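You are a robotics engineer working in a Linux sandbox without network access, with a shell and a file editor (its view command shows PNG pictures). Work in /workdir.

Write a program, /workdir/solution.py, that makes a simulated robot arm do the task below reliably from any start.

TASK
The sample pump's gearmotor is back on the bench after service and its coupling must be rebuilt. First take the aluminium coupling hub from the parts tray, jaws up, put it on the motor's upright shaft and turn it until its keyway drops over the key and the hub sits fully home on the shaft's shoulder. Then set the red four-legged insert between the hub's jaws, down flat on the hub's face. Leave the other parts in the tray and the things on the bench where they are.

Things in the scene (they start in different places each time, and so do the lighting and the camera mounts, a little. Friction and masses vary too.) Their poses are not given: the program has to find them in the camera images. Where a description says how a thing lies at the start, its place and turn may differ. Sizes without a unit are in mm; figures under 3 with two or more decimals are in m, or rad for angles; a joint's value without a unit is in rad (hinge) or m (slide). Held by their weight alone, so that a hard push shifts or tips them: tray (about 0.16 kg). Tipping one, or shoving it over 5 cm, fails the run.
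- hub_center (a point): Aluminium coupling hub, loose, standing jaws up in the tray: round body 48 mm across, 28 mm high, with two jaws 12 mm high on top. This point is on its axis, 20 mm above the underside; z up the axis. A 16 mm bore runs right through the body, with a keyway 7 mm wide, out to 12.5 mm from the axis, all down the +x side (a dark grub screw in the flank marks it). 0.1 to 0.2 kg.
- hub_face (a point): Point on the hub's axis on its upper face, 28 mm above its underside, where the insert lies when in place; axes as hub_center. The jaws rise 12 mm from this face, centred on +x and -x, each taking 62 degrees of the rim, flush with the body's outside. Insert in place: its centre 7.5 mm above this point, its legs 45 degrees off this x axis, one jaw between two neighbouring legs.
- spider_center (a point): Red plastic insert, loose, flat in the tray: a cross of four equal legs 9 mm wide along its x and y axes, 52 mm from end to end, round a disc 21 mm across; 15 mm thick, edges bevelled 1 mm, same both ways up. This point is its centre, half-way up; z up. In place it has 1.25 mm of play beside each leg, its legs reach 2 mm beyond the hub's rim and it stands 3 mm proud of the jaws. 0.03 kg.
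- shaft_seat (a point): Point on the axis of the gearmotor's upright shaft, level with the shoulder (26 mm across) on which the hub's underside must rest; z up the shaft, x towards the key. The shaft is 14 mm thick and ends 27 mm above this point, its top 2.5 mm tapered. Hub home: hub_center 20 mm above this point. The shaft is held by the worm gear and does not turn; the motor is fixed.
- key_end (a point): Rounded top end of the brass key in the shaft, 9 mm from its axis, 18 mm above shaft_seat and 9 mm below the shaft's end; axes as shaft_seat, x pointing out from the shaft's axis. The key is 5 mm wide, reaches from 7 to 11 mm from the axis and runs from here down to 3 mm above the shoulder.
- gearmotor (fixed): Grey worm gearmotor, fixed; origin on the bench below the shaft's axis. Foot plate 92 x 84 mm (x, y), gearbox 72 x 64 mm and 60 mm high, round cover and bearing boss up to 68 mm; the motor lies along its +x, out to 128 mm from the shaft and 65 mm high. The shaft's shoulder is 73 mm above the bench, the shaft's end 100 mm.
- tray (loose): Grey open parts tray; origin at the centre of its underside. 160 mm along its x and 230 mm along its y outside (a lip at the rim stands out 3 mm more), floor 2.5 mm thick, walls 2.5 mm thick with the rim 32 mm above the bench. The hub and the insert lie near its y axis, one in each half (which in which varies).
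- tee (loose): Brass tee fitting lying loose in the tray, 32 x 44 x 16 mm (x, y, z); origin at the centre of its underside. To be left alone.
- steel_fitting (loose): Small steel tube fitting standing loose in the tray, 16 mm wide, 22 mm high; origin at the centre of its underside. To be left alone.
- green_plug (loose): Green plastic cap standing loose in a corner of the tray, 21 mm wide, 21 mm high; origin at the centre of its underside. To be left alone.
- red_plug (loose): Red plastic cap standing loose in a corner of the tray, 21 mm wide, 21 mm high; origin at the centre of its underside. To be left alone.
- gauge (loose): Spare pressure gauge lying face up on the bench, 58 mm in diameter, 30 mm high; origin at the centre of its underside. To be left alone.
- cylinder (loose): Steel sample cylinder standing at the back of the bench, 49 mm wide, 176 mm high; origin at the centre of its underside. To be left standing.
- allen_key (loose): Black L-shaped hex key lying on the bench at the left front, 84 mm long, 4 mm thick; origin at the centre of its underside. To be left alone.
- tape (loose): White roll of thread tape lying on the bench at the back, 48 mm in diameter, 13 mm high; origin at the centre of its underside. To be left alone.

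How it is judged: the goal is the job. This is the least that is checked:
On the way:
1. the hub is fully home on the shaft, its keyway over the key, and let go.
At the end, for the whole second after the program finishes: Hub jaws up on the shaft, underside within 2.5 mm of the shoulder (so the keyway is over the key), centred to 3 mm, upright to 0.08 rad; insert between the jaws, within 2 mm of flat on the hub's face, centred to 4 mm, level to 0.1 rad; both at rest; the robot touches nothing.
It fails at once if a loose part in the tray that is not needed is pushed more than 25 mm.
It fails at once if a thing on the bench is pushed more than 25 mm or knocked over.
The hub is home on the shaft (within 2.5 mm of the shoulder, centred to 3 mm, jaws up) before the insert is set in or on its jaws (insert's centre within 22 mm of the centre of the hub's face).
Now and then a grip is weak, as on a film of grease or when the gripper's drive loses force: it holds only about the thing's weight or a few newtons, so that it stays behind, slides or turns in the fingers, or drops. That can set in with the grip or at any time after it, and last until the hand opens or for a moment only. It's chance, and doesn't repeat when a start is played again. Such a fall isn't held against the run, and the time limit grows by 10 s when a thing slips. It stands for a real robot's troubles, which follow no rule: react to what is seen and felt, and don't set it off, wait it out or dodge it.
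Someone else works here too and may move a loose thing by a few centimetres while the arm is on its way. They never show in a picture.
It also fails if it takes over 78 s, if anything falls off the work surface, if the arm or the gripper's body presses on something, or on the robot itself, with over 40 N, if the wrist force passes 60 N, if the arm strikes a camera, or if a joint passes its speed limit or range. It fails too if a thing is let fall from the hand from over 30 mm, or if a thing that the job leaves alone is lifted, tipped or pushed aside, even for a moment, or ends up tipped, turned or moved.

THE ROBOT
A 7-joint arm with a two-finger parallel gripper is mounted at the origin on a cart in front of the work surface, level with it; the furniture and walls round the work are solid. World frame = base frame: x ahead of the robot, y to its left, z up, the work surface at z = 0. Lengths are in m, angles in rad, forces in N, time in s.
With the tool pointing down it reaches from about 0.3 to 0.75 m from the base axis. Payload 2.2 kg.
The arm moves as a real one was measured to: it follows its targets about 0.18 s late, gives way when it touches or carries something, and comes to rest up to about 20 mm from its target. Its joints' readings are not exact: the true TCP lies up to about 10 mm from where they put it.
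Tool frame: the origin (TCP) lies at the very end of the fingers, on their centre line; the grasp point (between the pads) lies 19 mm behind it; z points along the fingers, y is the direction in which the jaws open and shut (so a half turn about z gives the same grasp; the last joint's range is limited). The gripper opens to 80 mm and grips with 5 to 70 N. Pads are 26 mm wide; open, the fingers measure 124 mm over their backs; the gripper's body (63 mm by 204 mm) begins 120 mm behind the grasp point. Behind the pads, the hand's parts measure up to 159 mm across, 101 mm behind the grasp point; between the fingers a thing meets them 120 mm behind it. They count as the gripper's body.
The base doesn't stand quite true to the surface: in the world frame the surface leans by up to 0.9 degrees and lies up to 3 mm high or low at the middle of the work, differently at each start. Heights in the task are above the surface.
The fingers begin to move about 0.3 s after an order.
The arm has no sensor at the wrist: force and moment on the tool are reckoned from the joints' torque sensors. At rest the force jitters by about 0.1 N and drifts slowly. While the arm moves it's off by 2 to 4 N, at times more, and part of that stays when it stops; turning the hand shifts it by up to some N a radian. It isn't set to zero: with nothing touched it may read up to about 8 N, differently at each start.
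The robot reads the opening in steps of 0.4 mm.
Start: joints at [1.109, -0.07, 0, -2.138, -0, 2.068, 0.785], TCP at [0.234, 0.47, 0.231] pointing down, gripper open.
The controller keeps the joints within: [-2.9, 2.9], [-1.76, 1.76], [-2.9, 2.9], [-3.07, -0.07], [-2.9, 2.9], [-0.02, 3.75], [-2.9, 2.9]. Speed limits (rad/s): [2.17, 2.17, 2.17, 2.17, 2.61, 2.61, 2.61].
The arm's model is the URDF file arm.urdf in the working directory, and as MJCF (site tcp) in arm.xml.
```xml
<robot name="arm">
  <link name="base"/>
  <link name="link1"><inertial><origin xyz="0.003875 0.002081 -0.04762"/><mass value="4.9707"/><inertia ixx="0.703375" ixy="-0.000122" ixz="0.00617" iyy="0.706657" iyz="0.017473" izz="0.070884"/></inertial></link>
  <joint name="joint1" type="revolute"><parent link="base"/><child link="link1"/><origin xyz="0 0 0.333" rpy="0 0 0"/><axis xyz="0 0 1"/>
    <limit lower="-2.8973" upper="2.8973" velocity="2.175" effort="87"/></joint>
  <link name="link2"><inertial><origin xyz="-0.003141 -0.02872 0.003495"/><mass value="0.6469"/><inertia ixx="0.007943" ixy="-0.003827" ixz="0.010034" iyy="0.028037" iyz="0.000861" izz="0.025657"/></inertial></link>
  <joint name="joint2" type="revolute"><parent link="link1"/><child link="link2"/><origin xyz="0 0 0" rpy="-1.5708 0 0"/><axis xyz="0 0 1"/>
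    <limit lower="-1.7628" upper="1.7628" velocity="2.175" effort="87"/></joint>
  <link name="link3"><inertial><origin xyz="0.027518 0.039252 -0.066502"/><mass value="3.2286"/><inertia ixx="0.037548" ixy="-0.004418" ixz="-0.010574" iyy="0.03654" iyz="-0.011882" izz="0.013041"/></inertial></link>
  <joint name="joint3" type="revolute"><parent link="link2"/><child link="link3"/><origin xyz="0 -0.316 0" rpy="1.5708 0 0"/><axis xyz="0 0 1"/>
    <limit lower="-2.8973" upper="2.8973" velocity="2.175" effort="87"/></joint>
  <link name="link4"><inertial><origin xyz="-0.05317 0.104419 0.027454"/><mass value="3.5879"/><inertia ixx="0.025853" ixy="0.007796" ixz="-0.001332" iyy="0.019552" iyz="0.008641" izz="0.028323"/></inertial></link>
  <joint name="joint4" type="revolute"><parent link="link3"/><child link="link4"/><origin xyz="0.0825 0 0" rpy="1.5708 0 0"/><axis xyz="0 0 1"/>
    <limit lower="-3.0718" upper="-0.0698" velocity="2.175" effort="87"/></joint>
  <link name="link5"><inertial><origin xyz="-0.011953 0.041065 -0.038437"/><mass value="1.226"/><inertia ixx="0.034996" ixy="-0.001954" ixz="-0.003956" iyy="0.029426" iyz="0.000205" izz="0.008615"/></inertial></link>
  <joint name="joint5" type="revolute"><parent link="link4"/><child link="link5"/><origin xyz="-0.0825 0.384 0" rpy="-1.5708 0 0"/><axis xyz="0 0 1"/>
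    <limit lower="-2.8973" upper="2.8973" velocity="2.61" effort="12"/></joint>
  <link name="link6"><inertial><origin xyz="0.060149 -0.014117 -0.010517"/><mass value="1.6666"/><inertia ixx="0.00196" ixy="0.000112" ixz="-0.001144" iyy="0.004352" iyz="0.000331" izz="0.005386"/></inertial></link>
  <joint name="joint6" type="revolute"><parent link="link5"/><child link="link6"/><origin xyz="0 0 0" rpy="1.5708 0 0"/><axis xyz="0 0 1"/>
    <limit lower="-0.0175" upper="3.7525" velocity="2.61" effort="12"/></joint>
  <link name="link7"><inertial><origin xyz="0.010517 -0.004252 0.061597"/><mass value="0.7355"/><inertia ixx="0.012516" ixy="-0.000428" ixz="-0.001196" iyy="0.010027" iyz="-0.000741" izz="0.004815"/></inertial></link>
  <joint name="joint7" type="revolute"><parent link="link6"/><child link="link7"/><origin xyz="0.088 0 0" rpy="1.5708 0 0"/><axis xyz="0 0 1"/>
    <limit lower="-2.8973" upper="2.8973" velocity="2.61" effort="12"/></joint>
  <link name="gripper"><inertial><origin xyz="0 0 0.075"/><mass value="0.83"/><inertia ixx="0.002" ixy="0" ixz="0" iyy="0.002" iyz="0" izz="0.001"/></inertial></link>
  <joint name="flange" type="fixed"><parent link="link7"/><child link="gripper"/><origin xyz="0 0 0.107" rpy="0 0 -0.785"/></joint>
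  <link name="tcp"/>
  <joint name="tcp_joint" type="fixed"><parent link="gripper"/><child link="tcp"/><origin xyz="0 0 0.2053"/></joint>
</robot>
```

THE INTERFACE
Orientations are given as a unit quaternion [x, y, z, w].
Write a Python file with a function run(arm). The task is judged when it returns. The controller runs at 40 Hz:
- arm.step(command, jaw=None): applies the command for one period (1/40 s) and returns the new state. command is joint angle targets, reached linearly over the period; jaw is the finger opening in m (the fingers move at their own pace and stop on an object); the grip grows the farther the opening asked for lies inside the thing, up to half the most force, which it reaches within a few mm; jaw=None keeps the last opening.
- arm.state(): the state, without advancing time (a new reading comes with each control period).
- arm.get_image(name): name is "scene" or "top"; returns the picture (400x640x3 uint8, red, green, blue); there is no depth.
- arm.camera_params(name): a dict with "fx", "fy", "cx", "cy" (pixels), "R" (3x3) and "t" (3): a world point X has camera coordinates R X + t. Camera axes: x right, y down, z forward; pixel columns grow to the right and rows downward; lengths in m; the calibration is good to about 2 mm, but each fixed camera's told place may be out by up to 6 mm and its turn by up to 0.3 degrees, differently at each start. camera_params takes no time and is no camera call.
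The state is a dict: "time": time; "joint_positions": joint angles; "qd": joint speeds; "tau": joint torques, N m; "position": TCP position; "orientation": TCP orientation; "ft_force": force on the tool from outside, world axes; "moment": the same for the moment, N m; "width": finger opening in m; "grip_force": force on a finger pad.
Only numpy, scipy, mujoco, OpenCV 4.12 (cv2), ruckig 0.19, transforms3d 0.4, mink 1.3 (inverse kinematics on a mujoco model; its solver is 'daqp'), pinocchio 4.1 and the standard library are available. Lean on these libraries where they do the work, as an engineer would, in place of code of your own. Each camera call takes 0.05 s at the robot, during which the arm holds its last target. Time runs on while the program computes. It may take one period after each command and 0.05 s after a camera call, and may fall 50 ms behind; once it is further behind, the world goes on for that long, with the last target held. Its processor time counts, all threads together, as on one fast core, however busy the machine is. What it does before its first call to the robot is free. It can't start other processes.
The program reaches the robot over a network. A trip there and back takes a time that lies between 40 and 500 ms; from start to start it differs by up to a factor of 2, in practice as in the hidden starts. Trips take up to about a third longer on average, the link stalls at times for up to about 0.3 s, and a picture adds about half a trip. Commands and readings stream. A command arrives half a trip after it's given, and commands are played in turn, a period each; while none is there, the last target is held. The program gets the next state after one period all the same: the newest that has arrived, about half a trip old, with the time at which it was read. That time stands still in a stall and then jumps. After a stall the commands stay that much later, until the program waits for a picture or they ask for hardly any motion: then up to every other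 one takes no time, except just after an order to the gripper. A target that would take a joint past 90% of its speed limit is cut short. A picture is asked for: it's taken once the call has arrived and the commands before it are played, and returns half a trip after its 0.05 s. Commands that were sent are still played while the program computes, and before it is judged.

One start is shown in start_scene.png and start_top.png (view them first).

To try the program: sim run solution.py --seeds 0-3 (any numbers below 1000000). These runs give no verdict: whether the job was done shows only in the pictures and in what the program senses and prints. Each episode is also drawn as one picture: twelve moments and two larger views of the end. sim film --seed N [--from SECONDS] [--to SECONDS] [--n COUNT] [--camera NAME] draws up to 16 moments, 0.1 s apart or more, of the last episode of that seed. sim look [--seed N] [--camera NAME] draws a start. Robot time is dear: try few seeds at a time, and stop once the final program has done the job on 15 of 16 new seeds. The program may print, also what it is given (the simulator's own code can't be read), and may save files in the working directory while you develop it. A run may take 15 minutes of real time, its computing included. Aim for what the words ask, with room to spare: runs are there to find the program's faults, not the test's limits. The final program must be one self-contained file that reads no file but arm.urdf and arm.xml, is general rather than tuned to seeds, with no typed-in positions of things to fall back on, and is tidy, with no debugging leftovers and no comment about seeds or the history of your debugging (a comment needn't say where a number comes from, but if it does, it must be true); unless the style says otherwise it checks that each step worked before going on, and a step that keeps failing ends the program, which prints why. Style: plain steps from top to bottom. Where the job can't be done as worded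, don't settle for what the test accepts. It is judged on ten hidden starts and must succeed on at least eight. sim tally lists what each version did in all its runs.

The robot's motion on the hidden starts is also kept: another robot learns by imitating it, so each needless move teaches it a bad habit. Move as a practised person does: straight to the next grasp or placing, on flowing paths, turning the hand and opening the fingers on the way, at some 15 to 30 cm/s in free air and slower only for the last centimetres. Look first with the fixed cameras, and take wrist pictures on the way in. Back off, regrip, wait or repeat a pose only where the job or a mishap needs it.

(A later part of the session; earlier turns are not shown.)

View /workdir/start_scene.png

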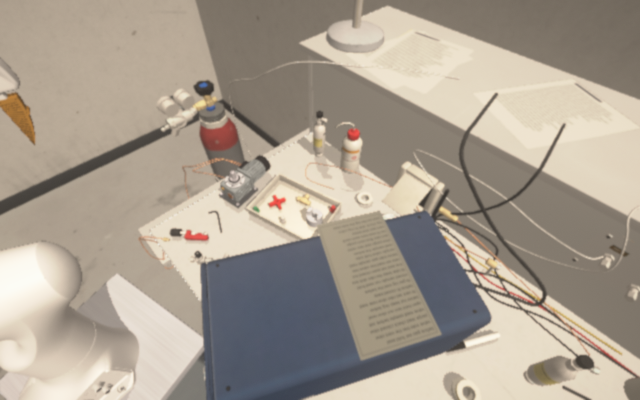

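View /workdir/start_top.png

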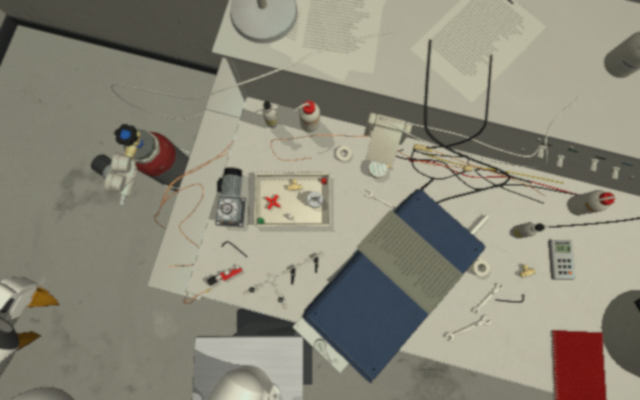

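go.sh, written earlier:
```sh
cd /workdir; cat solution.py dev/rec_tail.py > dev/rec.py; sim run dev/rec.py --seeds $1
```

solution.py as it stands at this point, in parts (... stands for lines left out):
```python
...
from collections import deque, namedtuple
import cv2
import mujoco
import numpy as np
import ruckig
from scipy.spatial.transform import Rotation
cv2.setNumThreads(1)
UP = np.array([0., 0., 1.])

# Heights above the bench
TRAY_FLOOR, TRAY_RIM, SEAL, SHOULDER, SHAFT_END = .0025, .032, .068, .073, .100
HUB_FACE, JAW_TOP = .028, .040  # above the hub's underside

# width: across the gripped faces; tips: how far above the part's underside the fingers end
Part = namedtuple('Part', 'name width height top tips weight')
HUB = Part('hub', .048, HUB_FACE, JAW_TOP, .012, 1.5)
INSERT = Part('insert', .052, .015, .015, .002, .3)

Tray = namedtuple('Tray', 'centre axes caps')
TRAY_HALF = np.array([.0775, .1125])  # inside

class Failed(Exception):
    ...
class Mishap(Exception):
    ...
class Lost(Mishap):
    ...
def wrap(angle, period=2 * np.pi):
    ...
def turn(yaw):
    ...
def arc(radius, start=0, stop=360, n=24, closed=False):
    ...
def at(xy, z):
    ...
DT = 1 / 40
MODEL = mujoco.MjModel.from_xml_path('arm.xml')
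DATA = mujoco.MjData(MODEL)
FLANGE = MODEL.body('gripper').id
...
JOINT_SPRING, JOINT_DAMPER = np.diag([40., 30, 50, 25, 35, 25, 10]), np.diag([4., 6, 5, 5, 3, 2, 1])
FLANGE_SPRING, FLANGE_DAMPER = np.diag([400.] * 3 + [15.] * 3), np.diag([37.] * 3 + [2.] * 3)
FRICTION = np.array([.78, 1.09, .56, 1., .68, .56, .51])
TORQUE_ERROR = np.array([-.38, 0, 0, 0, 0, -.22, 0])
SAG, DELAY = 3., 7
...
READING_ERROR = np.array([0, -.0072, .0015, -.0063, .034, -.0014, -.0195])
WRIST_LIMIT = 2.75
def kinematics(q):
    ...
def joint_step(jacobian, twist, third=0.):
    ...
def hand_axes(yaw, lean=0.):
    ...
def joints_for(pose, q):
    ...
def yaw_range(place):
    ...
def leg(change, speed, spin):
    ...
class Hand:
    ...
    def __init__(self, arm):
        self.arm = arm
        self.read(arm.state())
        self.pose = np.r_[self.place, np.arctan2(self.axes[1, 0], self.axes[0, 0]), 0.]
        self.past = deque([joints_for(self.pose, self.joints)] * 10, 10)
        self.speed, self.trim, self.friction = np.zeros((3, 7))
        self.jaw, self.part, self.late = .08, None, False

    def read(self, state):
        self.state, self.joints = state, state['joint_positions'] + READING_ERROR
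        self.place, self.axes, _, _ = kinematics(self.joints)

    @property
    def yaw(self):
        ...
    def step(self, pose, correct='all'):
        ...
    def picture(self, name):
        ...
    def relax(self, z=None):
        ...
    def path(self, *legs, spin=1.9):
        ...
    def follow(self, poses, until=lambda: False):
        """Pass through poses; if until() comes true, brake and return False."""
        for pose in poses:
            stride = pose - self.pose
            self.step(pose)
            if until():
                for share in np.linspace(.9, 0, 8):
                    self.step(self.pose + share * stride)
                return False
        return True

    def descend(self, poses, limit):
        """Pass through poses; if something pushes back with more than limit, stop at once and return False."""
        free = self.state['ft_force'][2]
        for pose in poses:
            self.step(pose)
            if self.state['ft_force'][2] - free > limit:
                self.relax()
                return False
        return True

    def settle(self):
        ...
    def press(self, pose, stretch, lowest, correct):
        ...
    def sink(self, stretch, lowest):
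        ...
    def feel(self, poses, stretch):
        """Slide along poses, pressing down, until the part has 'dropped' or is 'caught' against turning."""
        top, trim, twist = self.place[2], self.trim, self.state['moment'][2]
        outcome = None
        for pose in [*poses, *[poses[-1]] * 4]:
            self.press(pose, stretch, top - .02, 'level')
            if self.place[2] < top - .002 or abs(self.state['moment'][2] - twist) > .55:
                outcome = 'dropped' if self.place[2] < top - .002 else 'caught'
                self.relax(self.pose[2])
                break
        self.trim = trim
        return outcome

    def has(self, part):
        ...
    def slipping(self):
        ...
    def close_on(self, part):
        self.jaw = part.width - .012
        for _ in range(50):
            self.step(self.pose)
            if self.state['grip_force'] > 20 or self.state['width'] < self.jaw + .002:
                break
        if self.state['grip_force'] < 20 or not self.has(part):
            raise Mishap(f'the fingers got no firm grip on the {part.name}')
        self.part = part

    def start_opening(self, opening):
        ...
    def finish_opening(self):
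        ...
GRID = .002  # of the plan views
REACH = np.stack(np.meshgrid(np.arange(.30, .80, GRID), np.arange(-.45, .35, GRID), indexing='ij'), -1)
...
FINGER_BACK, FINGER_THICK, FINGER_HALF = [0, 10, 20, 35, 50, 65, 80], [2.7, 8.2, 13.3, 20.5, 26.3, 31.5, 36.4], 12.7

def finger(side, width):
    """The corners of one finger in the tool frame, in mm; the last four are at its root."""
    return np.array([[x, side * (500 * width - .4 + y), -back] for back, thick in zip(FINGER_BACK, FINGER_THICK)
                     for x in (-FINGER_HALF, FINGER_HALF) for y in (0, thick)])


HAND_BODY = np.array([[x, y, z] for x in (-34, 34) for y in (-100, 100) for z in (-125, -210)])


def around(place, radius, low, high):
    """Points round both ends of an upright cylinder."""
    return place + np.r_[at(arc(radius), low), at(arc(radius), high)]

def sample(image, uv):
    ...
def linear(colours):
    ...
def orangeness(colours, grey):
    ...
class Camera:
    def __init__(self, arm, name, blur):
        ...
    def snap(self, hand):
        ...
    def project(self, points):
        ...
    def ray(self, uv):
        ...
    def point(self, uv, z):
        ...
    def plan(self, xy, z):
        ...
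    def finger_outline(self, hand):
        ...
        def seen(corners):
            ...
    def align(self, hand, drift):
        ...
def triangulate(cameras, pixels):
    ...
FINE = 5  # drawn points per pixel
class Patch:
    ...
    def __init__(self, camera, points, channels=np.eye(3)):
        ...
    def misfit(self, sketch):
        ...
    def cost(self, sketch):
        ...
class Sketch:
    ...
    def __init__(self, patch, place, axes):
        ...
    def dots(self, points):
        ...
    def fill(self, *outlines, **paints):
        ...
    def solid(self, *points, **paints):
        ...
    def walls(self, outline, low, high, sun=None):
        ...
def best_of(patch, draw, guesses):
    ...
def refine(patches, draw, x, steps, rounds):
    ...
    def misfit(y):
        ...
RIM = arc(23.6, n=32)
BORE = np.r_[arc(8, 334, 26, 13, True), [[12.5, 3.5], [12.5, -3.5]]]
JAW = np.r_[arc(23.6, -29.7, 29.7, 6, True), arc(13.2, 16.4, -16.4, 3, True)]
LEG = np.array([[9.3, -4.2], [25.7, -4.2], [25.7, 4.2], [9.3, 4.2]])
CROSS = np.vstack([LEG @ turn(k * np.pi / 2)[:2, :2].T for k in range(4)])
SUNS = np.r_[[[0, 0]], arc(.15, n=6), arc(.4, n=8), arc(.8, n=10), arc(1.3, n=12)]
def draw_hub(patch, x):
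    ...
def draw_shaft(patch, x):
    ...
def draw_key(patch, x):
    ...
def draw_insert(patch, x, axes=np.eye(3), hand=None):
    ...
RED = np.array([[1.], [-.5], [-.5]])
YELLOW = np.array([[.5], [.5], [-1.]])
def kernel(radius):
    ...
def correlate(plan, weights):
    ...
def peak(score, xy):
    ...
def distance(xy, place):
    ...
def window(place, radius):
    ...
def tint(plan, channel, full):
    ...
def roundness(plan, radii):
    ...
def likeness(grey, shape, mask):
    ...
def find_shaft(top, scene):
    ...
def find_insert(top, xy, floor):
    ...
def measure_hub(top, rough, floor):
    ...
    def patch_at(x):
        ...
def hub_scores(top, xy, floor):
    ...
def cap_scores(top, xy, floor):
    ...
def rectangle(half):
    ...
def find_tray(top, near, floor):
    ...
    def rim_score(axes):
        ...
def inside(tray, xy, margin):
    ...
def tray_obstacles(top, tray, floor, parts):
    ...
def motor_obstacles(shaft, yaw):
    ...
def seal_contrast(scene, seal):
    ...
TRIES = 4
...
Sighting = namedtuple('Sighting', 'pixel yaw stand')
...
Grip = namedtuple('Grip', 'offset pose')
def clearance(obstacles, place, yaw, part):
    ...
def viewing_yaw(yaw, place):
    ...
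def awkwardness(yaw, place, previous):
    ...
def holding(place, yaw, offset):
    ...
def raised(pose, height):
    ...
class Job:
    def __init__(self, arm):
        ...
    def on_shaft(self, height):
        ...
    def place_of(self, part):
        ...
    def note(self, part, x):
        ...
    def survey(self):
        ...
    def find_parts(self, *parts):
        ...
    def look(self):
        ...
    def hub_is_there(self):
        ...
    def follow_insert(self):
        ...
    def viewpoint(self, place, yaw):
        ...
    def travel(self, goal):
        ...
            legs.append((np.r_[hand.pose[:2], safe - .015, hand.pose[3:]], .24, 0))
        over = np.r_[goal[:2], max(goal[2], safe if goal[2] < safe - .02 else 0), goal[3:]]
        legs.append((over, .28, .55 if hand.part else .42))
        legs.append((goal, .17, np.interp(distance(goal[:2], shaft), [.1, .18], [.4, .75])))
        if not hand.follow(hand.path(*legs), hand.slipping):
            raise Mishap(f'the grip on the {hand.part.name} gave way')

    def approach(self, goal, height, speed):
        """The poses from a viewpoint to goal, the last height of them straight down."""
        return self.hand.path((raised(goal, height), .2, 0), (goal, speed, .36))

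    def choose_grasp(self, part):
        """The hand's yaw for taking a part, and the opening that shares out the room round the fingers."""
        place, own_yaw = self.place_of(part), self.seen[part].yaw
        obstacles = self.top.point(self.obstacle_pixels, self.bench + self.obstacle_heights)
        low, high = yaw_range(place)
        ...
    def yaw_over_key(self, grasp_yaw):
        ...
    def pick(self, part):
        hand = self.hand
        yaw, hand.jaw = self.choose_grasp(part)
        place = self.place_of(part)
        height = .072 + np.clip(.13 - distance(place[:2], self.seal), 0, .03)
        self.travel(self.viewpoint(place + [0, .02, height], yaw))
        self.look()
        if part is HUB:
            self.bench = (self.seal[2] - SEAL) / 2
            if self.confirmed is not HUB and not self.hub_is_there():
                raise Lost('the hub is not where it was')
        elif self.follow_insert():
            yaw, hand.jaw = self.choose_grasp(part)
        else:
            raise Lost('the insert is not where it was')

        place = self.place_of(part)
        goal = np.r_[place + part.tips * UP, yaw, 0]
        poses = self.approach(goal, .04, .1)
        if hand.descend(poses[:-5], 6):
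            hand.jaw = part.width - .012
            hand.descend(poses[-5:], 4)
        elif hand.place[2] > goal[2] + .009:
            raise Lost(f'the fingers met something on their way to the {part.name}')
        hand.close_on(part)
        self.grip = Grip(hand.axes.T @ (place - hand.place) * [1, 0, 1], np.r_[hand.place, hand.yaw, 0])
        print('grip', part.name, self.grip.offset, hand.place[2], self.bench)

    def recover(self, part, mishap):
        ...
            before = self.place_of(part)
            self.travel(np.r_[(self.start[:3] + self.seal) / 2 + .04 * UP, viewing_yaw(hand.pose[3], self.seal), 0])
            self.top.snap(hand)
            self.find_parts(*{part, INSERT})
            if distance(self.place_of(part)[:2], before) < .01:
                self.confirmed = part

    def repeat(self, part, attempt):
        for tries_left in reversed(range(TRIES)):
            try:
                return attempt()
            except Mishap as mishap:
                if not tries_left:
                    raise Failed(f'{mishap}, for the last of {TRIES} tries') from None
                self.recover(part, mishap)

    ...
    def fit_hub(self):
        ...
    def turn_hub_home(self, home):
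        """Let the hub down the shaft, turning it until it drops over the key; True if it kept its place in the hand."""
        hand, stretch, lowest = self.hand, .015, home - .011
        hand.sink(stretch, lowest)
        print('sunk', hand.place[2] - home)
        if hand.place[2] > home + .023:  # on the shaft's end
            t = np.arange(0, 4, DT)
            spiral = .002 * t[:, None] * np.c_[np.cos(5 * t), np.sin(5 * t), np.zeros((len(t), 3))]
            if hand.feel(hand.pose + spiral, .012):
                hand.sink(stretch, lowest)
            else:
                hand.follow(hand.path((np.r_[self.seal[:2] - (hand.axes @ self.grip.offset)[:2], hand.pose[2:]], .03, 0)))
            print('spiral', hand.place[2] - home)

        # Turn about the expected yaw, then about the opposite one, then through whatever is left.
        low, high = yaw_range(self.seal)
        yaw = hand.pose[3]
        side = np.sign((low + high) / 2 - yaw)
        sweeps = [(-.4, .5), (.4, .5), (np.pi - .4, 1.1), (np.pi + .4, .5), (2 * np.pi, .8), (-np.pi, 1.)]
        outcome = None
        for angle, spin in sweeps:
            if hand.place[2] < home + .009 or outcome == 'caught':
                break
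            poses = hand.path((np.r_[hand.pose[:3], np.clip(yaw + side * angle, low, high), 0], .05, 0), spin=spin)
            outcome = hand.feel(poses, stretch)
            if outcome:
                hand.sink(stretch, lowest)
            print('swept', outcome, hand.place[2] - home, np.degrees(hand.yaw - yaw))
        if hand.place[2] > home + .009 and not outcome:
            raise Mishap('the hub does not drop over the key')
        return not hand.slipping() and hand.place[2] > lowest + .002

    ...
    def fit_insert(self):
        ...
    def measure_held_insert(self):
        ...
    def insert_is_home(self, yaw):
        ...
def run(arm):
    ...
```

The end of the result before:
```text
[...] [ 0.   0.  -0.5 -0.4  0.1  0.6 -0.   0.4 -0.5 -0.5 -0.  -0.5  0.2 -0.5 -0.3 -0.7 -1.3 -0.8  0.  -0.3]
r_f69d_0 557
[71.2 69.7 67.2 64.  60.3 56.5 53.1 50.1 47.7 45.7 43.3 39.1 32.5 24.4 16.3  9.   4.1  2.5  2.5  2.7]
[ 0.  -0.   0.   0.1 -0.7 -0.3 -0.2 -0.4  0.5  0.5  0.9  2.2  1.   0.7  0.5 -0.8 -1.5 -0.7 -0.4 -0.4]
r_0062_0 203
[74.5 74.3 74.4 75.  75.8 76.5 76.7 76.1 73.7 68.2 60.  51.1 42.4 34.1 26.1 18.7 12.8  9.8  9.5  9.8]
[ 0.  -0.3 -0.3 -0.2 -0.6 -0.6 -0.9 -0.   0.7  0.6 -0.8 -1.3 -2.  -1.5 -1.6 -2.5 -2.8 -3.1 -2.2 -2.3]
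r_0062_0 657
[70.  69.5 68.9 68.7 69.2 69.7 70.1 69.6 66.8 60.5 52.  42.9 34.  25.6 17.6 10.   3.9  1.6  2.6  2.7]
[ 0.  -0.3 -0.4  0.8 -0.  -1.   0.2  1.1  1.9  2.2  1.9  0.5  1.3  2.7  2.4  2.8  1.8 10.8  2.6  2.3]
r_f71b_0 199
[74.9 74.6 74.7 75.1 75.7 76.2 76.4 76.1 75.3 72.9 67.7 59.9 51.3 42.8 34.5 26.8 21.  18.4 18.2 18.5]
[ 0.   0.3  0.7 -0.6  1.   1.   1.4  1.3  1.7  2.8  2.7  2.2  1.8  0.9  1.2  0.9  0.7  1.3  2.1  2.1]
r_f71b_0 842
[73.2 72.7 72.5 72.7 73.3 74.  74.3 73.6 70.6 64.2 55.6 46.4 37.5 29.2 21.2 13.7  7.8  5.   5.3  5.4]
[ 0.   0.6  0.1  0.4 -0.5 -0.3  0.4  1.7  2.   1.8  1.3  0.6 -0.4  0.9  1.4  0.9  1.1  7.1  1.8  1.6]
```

```bash
cd /workdir/dev && cat pics.py; cat c2.py; cat v.py | head -40; python - <<'E'
import pickle,numpy as np
for n in ['r_fbf0_0','r_0e09_0']:
    d=pickle.load(open(f'../data/{n}.pkl','rb'))
    print([(p['name'],round(p['st']['time'],1),round(p['st']['position'][2],3),round(p['st']['width'],3)) for p in d['pics']])
E
```

```text
from v import *; import sys
T=[]
for f in sys.argv[1:]:
    d=pickle.load(open(f'../data/{f}.pkl','rb'))
    for n in('scene','top'):
        r=[crop(p['im'],d['cam'][n],p['st']['position']-[0,0,.02],32,5) for p in d['pics'][2:] if p['name']==n][:6];T+=r+[r[0]*0]*(6-len(r))
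grid(T,6)
from c1 import *
import v,cv2
from scipy.spatial.transform import Rotation as Rot
np.set_printoptions(precision=2,suppress=True,linewidth=170)
class H:
    def __init__(s,st): s.state=st;s.part=None if st['grip_force']<5 else S.HUB if st['width']<.047 else S.INSERT;s.place,s.axes=S.kinematics(st['joint_positions']+S.READING_ERROR)[:2]
def looks(d):
    P=d['pics'];return [(a,b) for a,b in zip(P,P[1:]) if a['name']=='top' and b['name']=='scene' and a['k']==b['k'] and H(a['st']).axes[2,2]>-.995]
def overlay(c,p,h,f=6,r=26):
    C=h.place-.02*h.axes[:,2];o=np.rint(c.project(C));im=cv2.resize(cv2.getRectSubPix(p['im'],(2*r+1,)*2,tuple(o)),None,fx=f,fy=f,interpolation=cv2.INTER_CUBIC)[...,::-1];im=(255*(im/255)**.7).astype('u1').copy()
    for q in c.finger_outline(h)[0]: cv2.circle(im,tuple(((q-o+r+.5)*f).astype(int).tolist()),1,(0,255,0),-1)
    return im
if __name__=='__main__':
  T=[]
  for f in sys.argv[2:] or sorted(glob.glob('data/r_*.pkl')):
    d=pickle.load(open(f,'rb'));t,c=cams(d);t.image=d['pics'][0]['im'].astype('f');c0=t.centre,c.centre;c.image=d['pics'][1]['im'].astype('f') if d['pics'][1]['name']=='scene' else d['pics'][2]['im'].astype('f');px=S.find_shaft(t,c)[0];t.align(H(d['pics'][0]['st']),0);t.doubt+=np.eye(2);print(f,t.centre-c0[0])
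    for a,b in looks(d)[:4]:
        for cam,p in((t,a),(c,b)):
            cam.image=p['im'].astype('f');h=H(p['st']);cam.align(h,.35)
            if cam.name==sys.argv[1]: T.append(overlay(cam,p,h));cv2.putText(T[-1],f[7:11],(5,15),0,.5,(0,0,255))
        print('  ',1e3*S.triangulate((t,c),px),h.place,round(np.degrees(np.arctan2(h.axes[1,0],h.axes[0,0]))),t.centre-c0[0],c.centre-c0[1])
  v.grid(T[:36],6)
import pickle,cv2,numpy as np
def rect(im,c,cen,z,half=0.06,res=0.00025,interp=cv2.INTER_CUBIC):
    n=int(2*half/res); g=(np.arange(n)-n/2)*res
    X=cen[0]-g[:,None]+0*g[None]; Y=cen[1]-g[None]+0*g[:,None]
    P=np.stack([X,Y,0*X+z],-1)@c['R'].T+c['t']
    return cv2.remap(im,(c['fx']*P[...,0]/P[...,2]+c['cx']).astype('f'),(c['fy']*P[...,1]/P[...,2]+c['cy']).astype('f'),interp)
def ray(c,u,v):
    return -c['R'].T@c['t'], c['R'].T@np.array([(u-c['cx'])/c['fx'],(v-c['cy'])/c['fy'],1])
def onz(c,u,v,z):
    o,d=ray(c,u,v); return o+d*(z-o[2])/d[2]
def tri(c1,p1,c2,p2):
    o1,d1=ray(c1,*p1);o2,d2=ray(c2,*p2)
    s=np.linalg.lstsq(np.c_[d1,-d2],o2-o1,rcond=None)[0]
    return (o1+s[0]*d1+o2+s[1]*d2)/2, np.linalg.norm(o1+s[0]*d1-o2-s[1]*d2)
def proj(c,P):
    P=np.asarray(P)@c['R'].T+c['t']; return np.stack([c['fx']*P[...,0]/P[...,2]+c['cx'],c['fy']*P[...,1]/P[...,2]+c['cy']],-1)
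def plot(series,fn='/tmp/plot.png',W=1600,H=220):
    out=[]
    for name,t,Y in series:
        Y=np.asarray(Y).reshape(len(t),-1); t=np.asarray(t); im=np.full((H,W,3),255,np.uint8)
        lo,hi=np.nanmin(Y),np.nanmax(Y); hi+=1e-9
        fx=lambda t_:60+(t_-t[0])/(t[-1]-t[0])*(W-70); fy=lambda y:H-15-(y-lo)/(hi-lo)*(H-30)
        st=10**np.floor(np.log10((hi-lo)/2)); st*=2 if (hi-lo)/st>10 else 1
        for y in np.arange(np.ceil(lo/st)*st,hi,st):
            cv2.line(im,(60,int(fy(y))),(W,int(fy(y))),(225,)*3); cv2.putText(im,'%.4g'%y,(2,int(fy(y))+4),0,.4,(0,0,0))
        for s in np.arange(np.ceil(t[0]),t[-1],1):
            cv2.line(im,(int(fx(s)),0),(int(fx(s)),H-12),(225,)*3); cv2.putText(im,'%g'%s,(int(fx(s))-5,H-2),0,.4,(0,0,0))
        for k in range(Y.shape[1]):
            cv2.polylines(im,[np.c_[fx(t),fy(Y[:,k])].astype(np.int32)],0,[(0,0,255),(0,160,0),(255,0,0),(0,0,0),(200,0,200),(0,170,220),(200,200,0)][k%7],1,cv2.LINE_AA)
        cv2.putText(im,name,(70,14),0,.5,(0,0,0)); out.append(im)
    cv2.imwrite(fn,np.vstack(out))
def crop(im,c,P,h=40,f=5,w=None):
    w=w or h
    u,v=np.round(proj(c,P)).astype(int); a=cv2.getRectSubPix(im,(2*w+1,2*h+1),(float(u),float(v)))
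    return cv2.resize(a,None,fx=f,fy=f,interpolation=cv2.INTER_CUBIC)[...,::-1].copy()
def grid(T,n,fn='/tmp/a.png'):
    T=list(T)+[T[0]*0]*(-len(T)%n); cv2.imwrite(fn,np.vstack([np.hstack(T[i:i+n]) for i in range(0,len(T),n)]))
[('top', 0.1, np.float64(0.228), 0.081), ('scene', 0.2, np.float64(0.228), 0.081), ('top', 1.1, np.float64(0.228), 0.081), ('top', 4.7, np.float64(0.078), 0.068), ('top', 4.9, np.float64(0.075), 0.068), ('scene', 5.0, np.float64(0.072), 0.068), ('top', 8.8, np.float64(0.142), 0.045), ('scene', 8.9, np.float64(0.141), 0.045), ('top', 11.4, np.float64(0.084), 0.045), ('scene', 11.6, np.float64(0.084), 0.045), ('top', 14.0, np.float64(0.076), 0.068), ('scene', 14.1, np.float64(0.077), 0.068), ('top', 18.4, np.float64(0.144), 0.049), ('scene', 18.5, np.float64(0.144), 0.049), ('top', 18.7, np.float64(0.144), 0.049), ('scene', 22.1, np.float64(0.162), 0.07)]
[('top', 0.1, np.float64(0.228), 0.081), ('scene', 0.2, np.float64(0.228), 0.081), ('top', 1.1, np.float64(0.229), 0.081), ('top', 4.3, np.float64(0.074), 0.067), ('scene', 4.4, np.float64(0.075), 0.067), ('top', 8.3, np.float64(0.125), 0.045), ('scene', 8.5, np.float64(0.124), 0.045), ('top', 13.9, np.float64(0.103), 0.045), ('scene', 14.0, np.float64(0.103), 0.045), ('top', 17.5, np.float64(0.19), 0.06), ('top', 17.7, np.float64(0.19), 0.06), ('top', 18.3, np.float64(0.19), 0.06), ('top', 20.9, np.float64(0.054), 0.061), ('scene', 21.0, np.float64(0.054), 0.061), ('top', 23.5, np.float64(0.192), 0.061), ('top', 24.1, np.float64(0.192), 0.061), ('top', 25.4, np.float64(0.076), 0.068), ('scene', 25.5, np.float64(0.077), 0.068), ('top', 26.9, np.float64(0.189), 0.068), ('top', 27.4, np.float64(0.187), 0.068), ('top', 29.9, np.float64(0.075), 0.062), ('scene', 30.0, np.float64(0.075), 0.062)]
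```

```bash
cd /workdir/dev && cat c1.py | head -20; python - <<'E'
from v import *
T=[]
for f in ['r_0062_0','r_f71b_0','r_dc74_0','r_691e_0','r_fbf0_0','r_f69d_0','r_0e09_0']:
    d=pickle.load(open(f'../data/{f}.pkl','rb'))
    for n in('top','scene'):
        p=[p for p in d['pics'] if p['name']==n and p['st']['position'][2]>.11 and .04<p['st']['width']<.047][-1]
        im=crop(p['im'],d['cam'][n],p['st']['position'],24,7);T.append((255*(im/255)**.7).astype('u1'))
grid(T,4)
E
```

View /tmp/a.png

```text
import os,sys; os.chdir('/workdir'); sys.path[:0]=['/workdir','/workdir/dev']
import solution as S,pickle,numpy as np,glob
S.print=lambda *a:0
class A:
    def __init__(s,c): s.c=c
    def camera_params(s,n): return s.c[n]
def cams(d): return S.Camera(A(d['cam']),'top',1.),S.Camera(A(d['cam']),'scene',.8)
if __name__=='__main__':
  for f in ['data/e2.pkl']+sorted(glob.glob('data/r_*.pkl')):
    d=pickle.load(open(f,'rb'));t,c=cams(d);P=d['pics']
    if 'e2' in f: P=[dict(name=n,im=p[n]) for p in P for n in('top','scene')]
    t.image,c.image=[p['im'].astype('f') for p in P[:2]];px=S.find_shaft(t,c)[0];seal=c.point(px[1],S.SEAL);o=[]
    for p in P:
        if p['name']=='scene': c.image=p['im'].astype('f');o.append(round(float(S.seal_contrast(c,seal)),2))
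    print(f,o)
```

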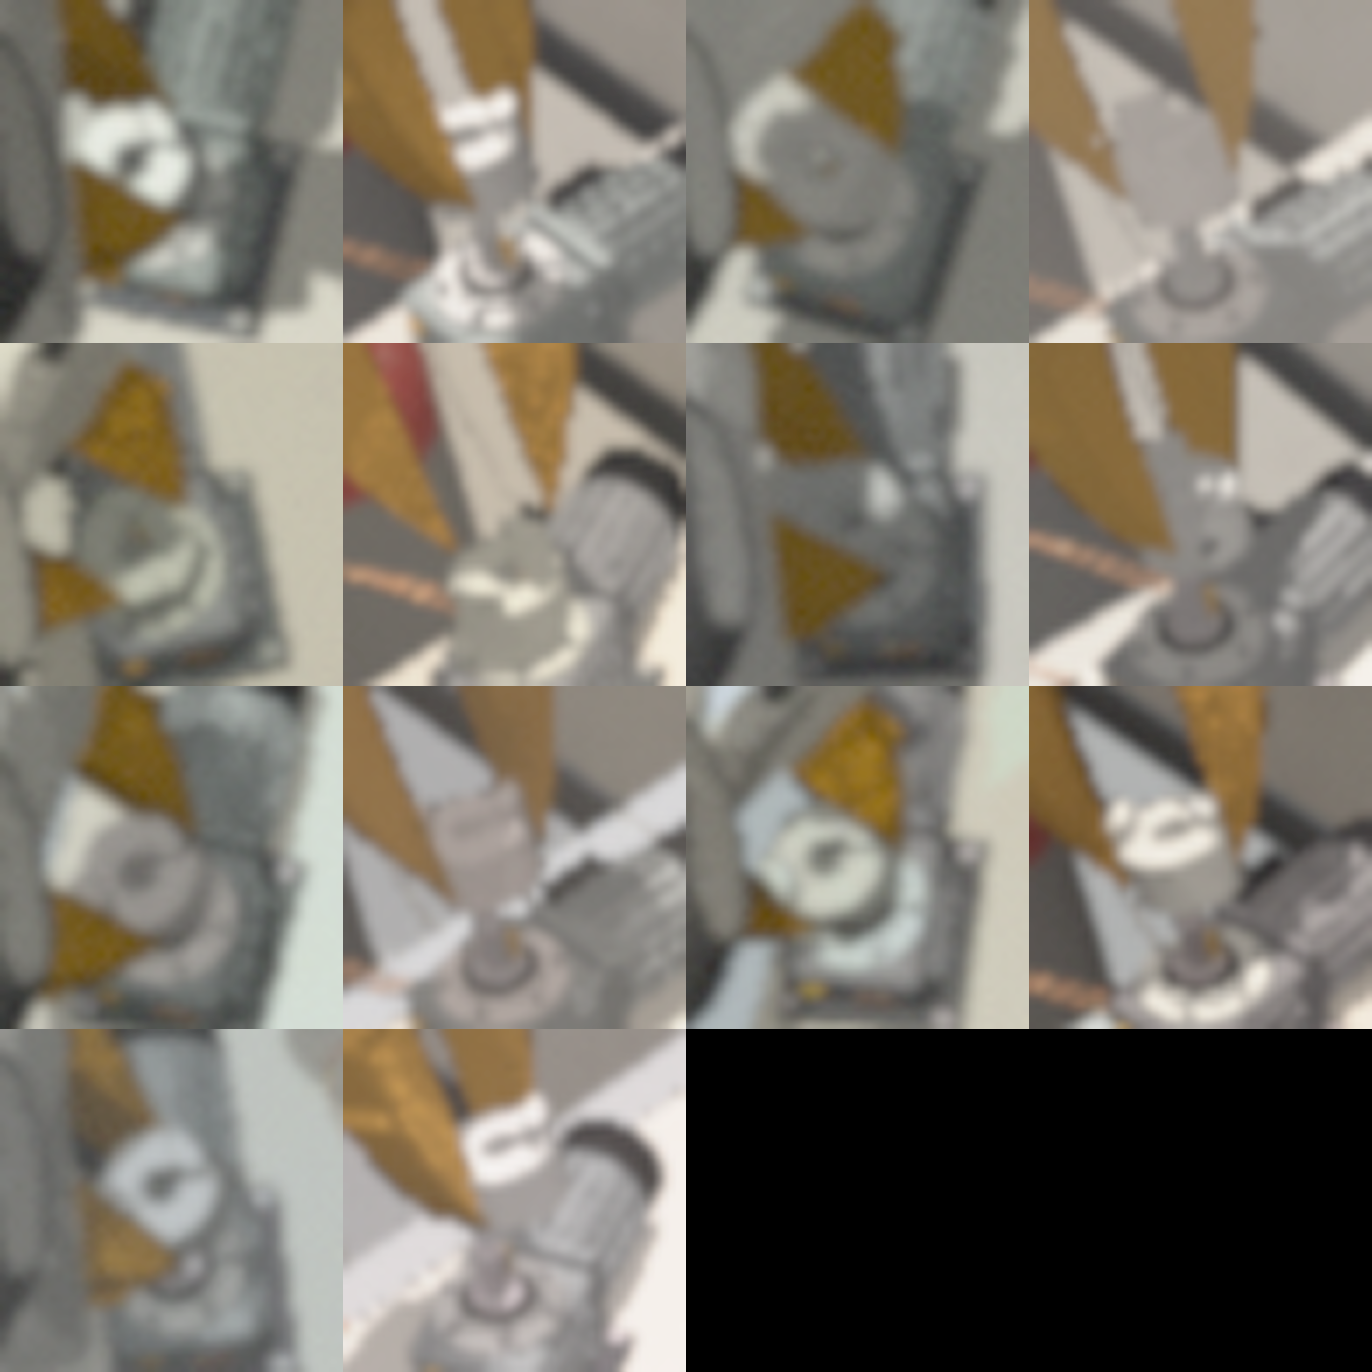

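```bash
cd /workdir/dev && python - <<'E'
import pickle,numpy as np
np.set_printoptions(precision=1,suppress=True,linewidth=200)
d=pickle.load(open(f'../data/r_0e09_0.pkl','rb'));L=[l for l in d['log'] if 8.4<l['time']<14.2]
for l in L[::5]: print(round(l['time'],2),1e3*l['position'],1e3*l['pose'][:3],round(np.degrees(l['pose'][3])),l['ft_force'],10*l['moment'],round(1e3*l['width'],1))
E
```

```text
8.48 [652.4  -6.6 124.4] [652.8  -7.1 125.3] 99 [-5.   5.  -0.4] [9.6 5.5 2.2] 44.7
8.61 [652.3  -6.7 124.1] [652.6  -7.2 125.4] 99 [-4.8  5.4 -0.3] [9.8 4.9 2.8] 44.7
8.73 [652.5  -7.  125.1] [651.7  -7.5 125.9] 103 [-4.6  5.8  0. ] [10.3  4.3  3.1] 44.7
8.86 [651.7  -7.9 126.8] [649.7  -8.1 126.8] 110 [-4.9  4.9 -0.3] [9.1 5.2 2.3] 44.7
8.98 [649.3  -8.5 127.9] [646.8  -9.  128.3] 120 [-4.1  7.2 -0.6] [12.6  4.9  8.4] 44.7
9.11 [646.   -9.6 128.7] [643.6 -10.  129.8] 132 [-4.   4.7 -2.2] [9.1 7.3 6.8] 44.7
9.23 [642.6 -11.  129.6] [640.8 -10.9 131.2] 142 [-5.4  2.1 -0.3] [4.6 6.2 5.2] 44.7
9.36 [639.8 -11.8 130.8] [638.9 -11.5 131.8] 149 [-5.1  1.7 -1.2] [3.  7.4 6.2] 44.7
9.48 [638.  -11.9 131.7] [638.1 -11.8 128.6] 152 [-5.5  1.2 -0.6] [1.9 7.1 6.3] 44.7
9.61 [637.3 -11.7 128.9] [638.  -11.8 123.7] 152 [-5.1  2.1  0.8] [4.  4.6 8.1] 44.7
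9.73 [637.1 -11.7 123.6] [638.  -11.8 120.4] 152 [-5.8  2.6 -0.8] [3.9 6.3 8.6] 44.7
9.86 [637.3 -11.7 119.8] [638.  -11.8 114.7] 152 [-5.6  3.2 -0.3] [4.4 6.9 9.2] 44.7
9.98 [637.2 -11.7 113.8] [638.  -11.8 109.1] 152 [-6.1  4.3 -0.7] [ 6.4  7.2 11.5] 44.7
10.11 [637.1 -11.7 108.1] [638.  -11.8 103.5] 152 [-6.9  5.3  0.4] [ 8.4  6.9 13.8] 44.7
10.23 [637.  -11.7 102.6] [638.  -11.8  97.9] 152 [-7.3  3.9  8.3] [ 5.6  6.9 11.8] 44.7
10.36 [638.5 -11.8 102.5] [638.  -11.8  92.2] 152 [-7.7  4.1  6.1] [ 7.   9.6 11.7] 44.7
10.48 [639.  -11.8 102.3] [638.  -11.8  87.3] 152 [-8.1  4.3  9.3] [ 7.8 11.2 11.8] 44.7
10.61 [639.9 -11.8 102.4] [638.  -11.8  87.2] 152 [-8.1  4.4  7. ] [ 8.3 10.7 12.2] 44.7
10.73 [640.  -11.8 102.3] [638.  -11.8  87.2] 152 [-8.1  4.1  8.8] [ 7.1  9.9 12.7] 44.7
10.86 [640.  -11.8 102.3] [638.  -11.8  87.2] 152 [-8.3  4.1  8.7] [ 7.3 10.4 12.5] 44.7
10.98 [639.9 -11.8 102.3] [638.  -11.8  87.2] 154 [-8.   4.1  8.7] [ 7.2  8.9 12.6] 44.7
11.11 [639.9 -11.8 102.4] [638.  -11.8  87.2] 157 [-7.2  3.8  7.9] [ 7.2  6.7 11.8] 44.7
11.23 [639.9 -11.8 102.4] [638.  -11.8  87.2] 160 [-5.5  3.3  7.7] [ 6.7  3.8 10.4] 44.7
11.36 [639.8 -11.8 102.4] [638.  -11.8  87.2] 164 [-5.8  2.5  7.8] [ 5.8  3.3 10.2] 44.7
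11.48 [639.5 -11.8 102.4] [638.  -11.8  87.2] 168 [-5.4  2.8  7.5] [ 6.2  3.2 10.9] 44.7
11.61 [639.2 -11.8 102.4] [638.  -11.8  87.2] 171 [-5.1  2.5  6.4] [ 4.4  4.5 10.4] 44.7
11.73 [638.9 -11.8 102.4] [638.  -11.8  87.2] 174 [-5.3  2.6  7.4] [ 5.8  3.4 11. ] 44.7
11.86 [638.7 -11.8 102.4] [638.  -11.8  87.2] 175 [-5.5  1.7  7.1] [ 4.1  4.5 10.9] 44.7
11.98 [638.7 -11.8 102.4] [638.  -11.8  87.2] 175 [-5.8  1.9  7. ] [ 4.1  4.9 11.4] 44.7
12.11 [638.7 -11.7 102.4] [638.  -11.8  87.2] 175 [-5.7  1.9  7. ] [ 4.2  4.5 11.3] 44.7
12.23 [638.7 -11.7 102.4] [638.  -11.8  87.2] 173 [-5.9  1.9  6.7] [ 4.   5.3 11.4] 44.7
12.36 [638.7 -11.8 102.3] [638.  -11.8  87.2] 169 [-7.   1.1  8.3] [ 5.2  6.8 10.3] 44.7
12.48 [638.7 -11.8 102.4] [638.  -11.8  87.2] 166 [-7.1  1.9  8.6] [ 6.2  6.4 10.7] 44.7
12.61 [638.7 -11.8 102.4] [638.  -11.8  87.2] 162 [-5.1  1.5  8.2] [5.3 3.8 7.8] 44.7
12.73 [638.7 -11.8 102.4] [638.  -11.8  87.2] 159 [-6.2  1.9  6.6] [3.8 7.1 8.6] 44.7
12.86 [638.7 -11.8 102.4] [638.  -11.8  87.2] 155 [-6.   3.   5.9] [4.7 8.4 9.8] 44.7
12.98 [638.7 -11.8 102.4] [638.  -11.8  87.2] 151 [-5.9  3.8  6. ] [ 6.1  7.8 10.7] 44.7
13.11 [638.7 -11.8 102.4] [638.  -11.8  87.2] 148 [-6.1  3.1  5.2] [4.1 9.6 9.2] 44.7
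13.23 [638.7 -11.8 102.4] [638.  -11.8  87.2] 144 [-4.8  3.3  6.3] [5.4 5.9 8.2] 44.7
13.36 [638.7 -11.8 102.4] [638.  -11.8  87.2] 141 [-5.4  3.   5.9] [4.7 7.5 7.8] 44.7
13.48 [638.6 -11.8 102.3] [638.  -11.8  87.2] 137 [-5.4  3.7  5.6] [5.1 8.4 8.2] 44.7
13.61 [638.6 -11.7 102.4] [638.6 -11.7  87.2] 137 [-5.5  3.   6.4] [4.4 7.1 6.7] 44.7
13.73 [638.5 -11.7 102.3] [638.6 -11.7  87.2] 137 [-5.   2.9  6.4] [5.1 6.4 5.9] 44.7
14.08 [638.8 -11.8 102.7] [638.6 -11.7 102.3] 134 [-5.7  2.7  2.8] [4.1 7.7 5.7] 44.7
```

```bash
cd /workdir && cp solution.py dev/sol_v3.py && python - <<'E'
s=open('solution.py').read()
def rep(a,b):
    global s
    assert s.count(a)==1,(s.count(a),a)
    s=s.replace(a,b)
rep("""# width: across the gripped faces; tips: how far above the part's underside the fingers end
""","""# width: across the gripped faces; above the underside: height of the upper face, of the top and of the finger tips
""")
rep("""        self.arm = arm
        self.read(arm.state())
""","""        self.arm, self.upward_forces = arm, deque(maxlen=16)
        self.read(arm.state())
""")
rep("""        self.place, self.axes, _, _ = kinematics(self.joints)
""","""        self.place, self.axes, _, _ = kinematics(self.joints)
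        self.upward_forces.append(state['ft_force'][2])
""")
rep("""        free = self.state['ft_force'][2]
        for pose in poses:
            self.step(pose)
            if self.state['ft_force'][2] - free > limit:
""","""        for pose in poses:
            self.step(pose)
            if self.upward_forces[-1] - np.median(self.upward_forces) > limit:
""")
rep("""        self.jaw = part.width - .012
        for _ in range(50):
            self.step(self.pose)
            if self.state['grip_force'] > 20 or self.state['width'] < self.jaw + .002:
                break
        if self.state['grip_force'] < 20 or not self.has(part):
            raise Mishap(f'the fingers got no firm grip on the {part.name}')
        self.part = part
""","""        \"\"\"Grip the part; if it is there but the grip is weak, open a little and grip again.\"\"\"
        for _ in range(3):
            self.jaw = part.width - .012
            for _ in range(40):
                self.step(self.pose)
                if self.state['grip_force'] > 20 or self.state['width'] < self.jaw + .002:
                    break
            if not self.has(part):
                break
            if self.state['grip_force'] > 20:
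                self.part = part
                return
            print(f'Trying again: the grip on the {part.name} is weak.')
            self.start_opening(part.width + .012)
            self.finish_opening()
        raise Lost(f'the fingers got no firm grip on the {part.name}')
""")
rep("""for x in (-34, 34) for y in (-100, 100) for z in (-125, -210)""","""for x in (-31, 31) for y in (-100, 100) for z in (-135, -210)""")
rep("""    def approach(self, goal, height, speed):
        \"\"\"The poses from a viewpoint to goal, the last height of them straight down.\"\"\"
        return self.hand.path((raised(goal, height), .2, 0), (goal, speed, .36))
""","""    def approach(self, goal, height, speed, *more):
        \"\"\"The poses from a viewpoint to goal, the last height of them straight down, and along any more legs.\"\"\"
        return self.hand.path((raised(goal, height), .2, 0), (goal, speed, .36), *more)
""")
a=s.index("        place = self.place_of(part)\n        goal = np.r_[place + part.tips");b=s.index("    def repeat(")
s=s[:a]+'''        place, stand = self.place_of(part), self.seen[part].stand
        goal = np.r_[place + part.tips * UP, yaw, 0]
        by_touch = part is INSERT and stand < TRAY_RIM  # it is thin: feel for the floor beside it
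        if by_touch:
            poses = self.approach(raised(goal, .006), .034, .1, (raised(goal, -.014), .03, .2))
        else:
            poses = self.approach(goal, .04, .1)
        last = np.argmax(poses[:, 2] < goal[2] + .001)
        clear = hand.descend(poses[:last], 6)
        if clear and not by_touch:
            hand.jaw = part.width - .012
        clear = clear and hand.descend(poses[last:], 3.5)
        if not clear and hand.place[2] > goal[2] + .008:
            raise Lost(f'the fingers met something on their way to the {part.name}')
        if by_touch and not clear:
            print('touch', hand.place[2] - place[2], hand.place[2] - stand, self.seal[2] - SEAL)
            place[2], self.bench = hand.place[2], hand.place[2] - stand
            hand.jaw = part.width - .012
            hand.follow(hand.path((raised(hand.pose, part.tips), .05, 0)))
        hand.close_on(part)
        self.grip = Grip(hand.axes.T @ (place - hand.place) * [1, 0, 1], np.r_[hand.place, hand.yaw, 0])
        print('grip', part.name, self.grip.offset, hand.place[2], self.bench)

    def put_back(self, part):
        """Set the part down where it was taken, unless it drops on the way."""
        hand = self.hand
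        hand.relax()
        hand.follow([hand.pose] * 6)
        rise = .05 if distance(hand.place[:2], self.seal) < .02 else 0
        above = np.r_[self.grip.pose[:2], hand.pose[2] + rise, self.grip.pose[3:]]
        poses = hand.path((raised(hand.pose, rise), .15, 0), (above, .2, .2))
        if hand.has(part) and hand.follow(poses, lambda: not hand.has(part)):
            hand.descend(hand.path((self.grip.pose, .1, 0)), 5)

    def recover(self, part, mishap):
        """Empty the hand and find the part again."""
        hand = self.hand
        print(f'Trying again: {mishap}.')
        if hand.part is not None:
            self.put_back(part)
        if hand.jaw < part.width:
            hand.start_opening(part.width + .012)
            if hand.has(part) or hand.pose[2] < self.bench + .05:
                hand.finish_opening()
        if part is HUB or isinstance(mishap, Lost):
            before = self.place_of(part)
            self.travel(np.r_[(self.start[:3] + self.seal) / 2 + .04 * UP, viewing_yaw(hand.pose[3], self.seal), 0])
            self.top.snap(hand)
            self.find_parts(*{part, INSERT})
            if distance(self.place_of(part)[:2], before) < .01:
                self.confirmed = part

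'''+s[b:]
a=s.index("        if hand.place[2] > home + .023:");b=s.index("        # Turn about the expected")
s=s[:a]+'''        if hand.place[2] > home + .023:  # on the shaft's end: circle outwards, farthest along the pads
            t = np.arange(0, 5, DT)
            spiral = t[:, None] * np.c_[.0024 * np.cos(5 * t), .0012 * np.sin(5 * t), 0 * t] @ turn(hand.yaw).T
            centre = hand.pose
            if hand.feel(centre + np.c_[spiral, 0 * t, 0 * t], .012):
                hand.sink(stretch, lowest)
            else:
                hand.follow(hand.path((np.r_[centre[:2], hand.pose[2:]], .03, 0)))
            print('spiral', hand.place[2] - home)

'''+s[b:]
rep("""        outcome = None
        for angle, spin in sweeps:
            if hand.place[2] < home + .009 or outcome == 'caught':
                break
""","""        outcome = None
        for angle, spin in sweeps:
            if hand.place[2] < home + (.015 if outcome else .009):  # one that has slid in the hand stops higher
                break
""")
rep("if hand.place[2] > home + .009 and not outcome:","if hand.place[2] > home + .015:")
open('solution.py','w').write(s)
E
sh dev/go.sh 6; sh dev/go.sh 3
```

```text
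seed 6: ran (44.33 s, 1.25 s of it while the program computed)
  peaks (forces smoothed over 0.04 s; joint_speed as a share of its limit): {'wrist_N': 13.74, 'joint_speed': 0.76}
  printed:
    0.2 align top 68 [0.8805 0.8307] [320.961  188.1812]
    1.0 survey [0.6406 0.0015 0.068 ] 0.0 232.43504799765424 [ 0.4869 -0.0809  0.0025] [ 0.5412 -0.176   0.0025]
    1.0 room 0.019963217143030527 24.10655908404861
    4.3 align top 18 [-0.5032 -0.8174] [320.5169 187.4501]
    4.4 align scene 74 [-0.7704 -2.0933] [319.0251 201.0367]
    4.4 seal [0.639  0.0005 0.065 ]
    4.4 hub there 0.58373755 0.58373755
    6.3 grip hub [-0.0003  0.      0.0116] 0.0125973206871825 -0.001480671837012587
    7.5 Trying again: the grip on the hub gave way.
    13.4 room 0.018747854005075525 21.116964111061677
    15.6 align top 16 [-0.1024 -0.1613] [320.4541 187.3482]
    15.8 align scene 76 [ 0.0074 -0.0143] [319.0326 201.0254]
    15.8 seal [0.6386 0.0002 0.0655]
    17.8 grip hub [0.     0.     0.0117] 0.01296058263682473 -0.0012366717735700083
    19.9 align top 19 [-0.53   -0.3402] [320.236  187.3391]
    20.0 align scene 72 [-0.1527  0.307 ] [318.8681 201.2311]
    20.0 seal [ 0.6383 -0.0008  0.0673]
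    22.6 sunk -0.001565299563289449
    22.6 home -0.001565299563289449 [-0.0012  0.0003 -0.0346] True 0.06076451488777329
    22.8 seal contrast -0.106001616
    23.1 insert [ 0.5385 -0.1784  0.0028] [ 0.5385 -0.1784  0.0028  1.4734]
    23.1 room 0.015530150489712204 84.41688707092909
    25.3 align top 31 [ 0.3784 -0.5112] [320.5083 186.9345]
    25.4 align scene 76 [ 0.4319 -0.2487] [319.2626 201.0451]
    25.4 seal [ 0.6371 -0.0001  0.0672]
    25.4 insert [ 0.5372 -0.1776  0.0028] [ 0.5371 -0.1776  0.0028  1.4696]
    25.4 room 0.015723471274836743 84.19935173971867
    27.1 touch 0.003125750466023966 0.0034543782557434066 -0.0007616660998496505
    27.7 grip insert [ 0.     -0.      0.0027] 0.008657724439749132 0.0034543782557434066
    27.9 Trying again: the grip on the insert gave way.
    28.6 room 0.015594881529587889 84.19935173971867
    30.2 align top 30 [ 0.0718 -0.0781] [320.5605 186.877 ]
    30.3 align scene 77 [-0.0533 -0.0287] [319.2209 201.0343]
    30.3 seal [ 0.637  -0.      0.0671]
    30.3 insert [ 0.5365 -0.1775  0.006 ] [ 0.5368 -0.1775  0.006   1.4735]
    30.3 room 0.015197365923806026 84.42633020323939
    32.1 touch 0.0001625529788087804 0.003616931234552187 -0.0008608468132088598
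    32.7 grip insert [ 0.     -0.      0.0026] 0.008726627603159814 0.003616931234552187
    32.9 Trying again: the grip on the insert gave way.
    33.6 room 0.015190725524952254 84.42633020323939
    35.2 align top 30 [-0.0175  0.0251] [320.5473 186.8954]
    35.3 align scene 76 [-0.035  -0.0751] [319.2003 200.996 ]
    35.3 seal [ 0.6371 -0.      0.0668]
    35.3 insert [ 0.5368 -0.1776  0.0061] [ 0.5364 -0.1775  0.0061  1.4738]
    35.3 room 0.01558769215441871 84.44290290643762
    37.1 touch -0.00032527227634120137 0.0032916589582109856 -0.001150555521852878
    37.7 grip insert [0.0001 0.     0.0023] 0.008097143948334246 0.0032916589582109856
    37.9 Trying again: the grip on the insert gave way.
    38.6 room 0.015601073438071194 84.44290290643762
    40.3 align top 30 [ 0.0386 -0.04  ] [320.575  186.8655]
    40.4 align scene 77 [-0.0179 -0.0732] [319.1932 200.9553]
    40.4 seal [0.6371 0.0001 0.0666]
    40.4 insert [ 0.5364 -0.1774  0.0058] [ 0.5361 -0.1775  0.0058  1.4814]
    40.4 room 0.015777604387326675 84.8773087866062
    42.1 touch 0.0002572163707521141 0.0035488753289630998 -0.0013989566211895649
    42.7 grip insert [ 0.     -0.      0.0025] 0.0085481004225057 0.0035488753289630998
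    42.9 Stopped: the grip on the insert gave way, for the last of 4 tries.
    saved r_0e09_1
seed 6 drawn, picture: /workdir/pics/film_14_6.png
1 run
seed 3: ran (24.72 s, 0.82 s of it while the program computed)
  peaks (forces smoothed over 0.04 s; joint_speed as a share of its limit): {'wrist_N': 15.99, 'joint_speed': 0.82}
  printed:
    0.3 align top 70 [1.6835 0.2687] [321.7585 187.6204]
    1.0 survey [0.5706 0.0423 0.068 ] 325.0 207.4890922096571 [ 0.5169 -0.1187  0.0025] [ 0.5314 -0.2366  0.0025]
    1.0 room 0.01834970340598266 63.580981990187894
    4.6 align top 35 [ 0.6102 -0.7715] [322.2977 186.9103]
    4.7 align scene 81 [-0.4879 -0.0429] [319.2953 203.0662]
    4.7 seal [0.5706 0.0438 0.0628]
    4.7 hub there 0.8178214 0.8178214
    6.7 grip hub [-0.0005 -0.      0.0123] 0.012237711470086177 -0.0025856706555889702
    8.9 align top 28 [-0.9115  0.1987] [321.6506 187.1487]
    9.0 align scene 72 [ 0.0395 -0.3743] [319.368  202.8349]
    9.0 seal [0.5705 0.0426 0.0629]
    11.9 sunk 0.003168126091972298
    11.9 home 0.003168126091972298 [-0.0029 -0.0023 -0.0298] True -0.0957157789618318
    12.2 seal contrast -0.009879947
    12.5 insert [ 0.5308 -0.237  -0.0033] [ 0.5308 -0.237  -0.0033  0.7319]
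    12.5 room 0.023814618664226222 131.936824466883
    14.7 align top 26 [0.1806 0.6997] [321.7847 187.556 ]
    14.8 align scene 77 [-0.2096  0.0358] [319.1831 202.8703]
    14.8 seal [0.572  0.0434 0.0614]
    14.8 insert [ 0.532  -0.2366 -0.0033] [ 0.5321 -0.2366 -0.0033  0.7348]
    14.8 room 0.02335774688824251 132.10275524121278
    16.6 touch 0.003811552886912914 -0.0019422438606483544 -0.006644969763113996
    17.2 grip insert [0.0001 0.     0.0024] 0.002962145665247329 -0.0019422438606483544
    19.6 align top 25 [-0.554  -0.6542] [321.4787 187.2019]
    19.8 align scene 80 [-0.0455 -0.2895] [319.1768 202.7025]
    19.8 seal [0.5707 0.0422 0.0623]
    19.8 held [0.0001 0.     0.0024] [ 0.0002 -0.      0.0045] 1.1735121316138442 [array([25.3548]), array([31.4186])]
    21.7 sunk 0.0027658136302770447 [ 0.0001 -0.0003 -0.0132]
    23.3 final [ 0.0002 -0.0003  0.    ] -0.17950031347191636 [35.4101]
    23.3 The hub is home on the shaft and the insert lies between its jaws.
    saved r_691e_1
seed 3 drawn, picture: /workdir/pics/film_15_3.png
1 run
```

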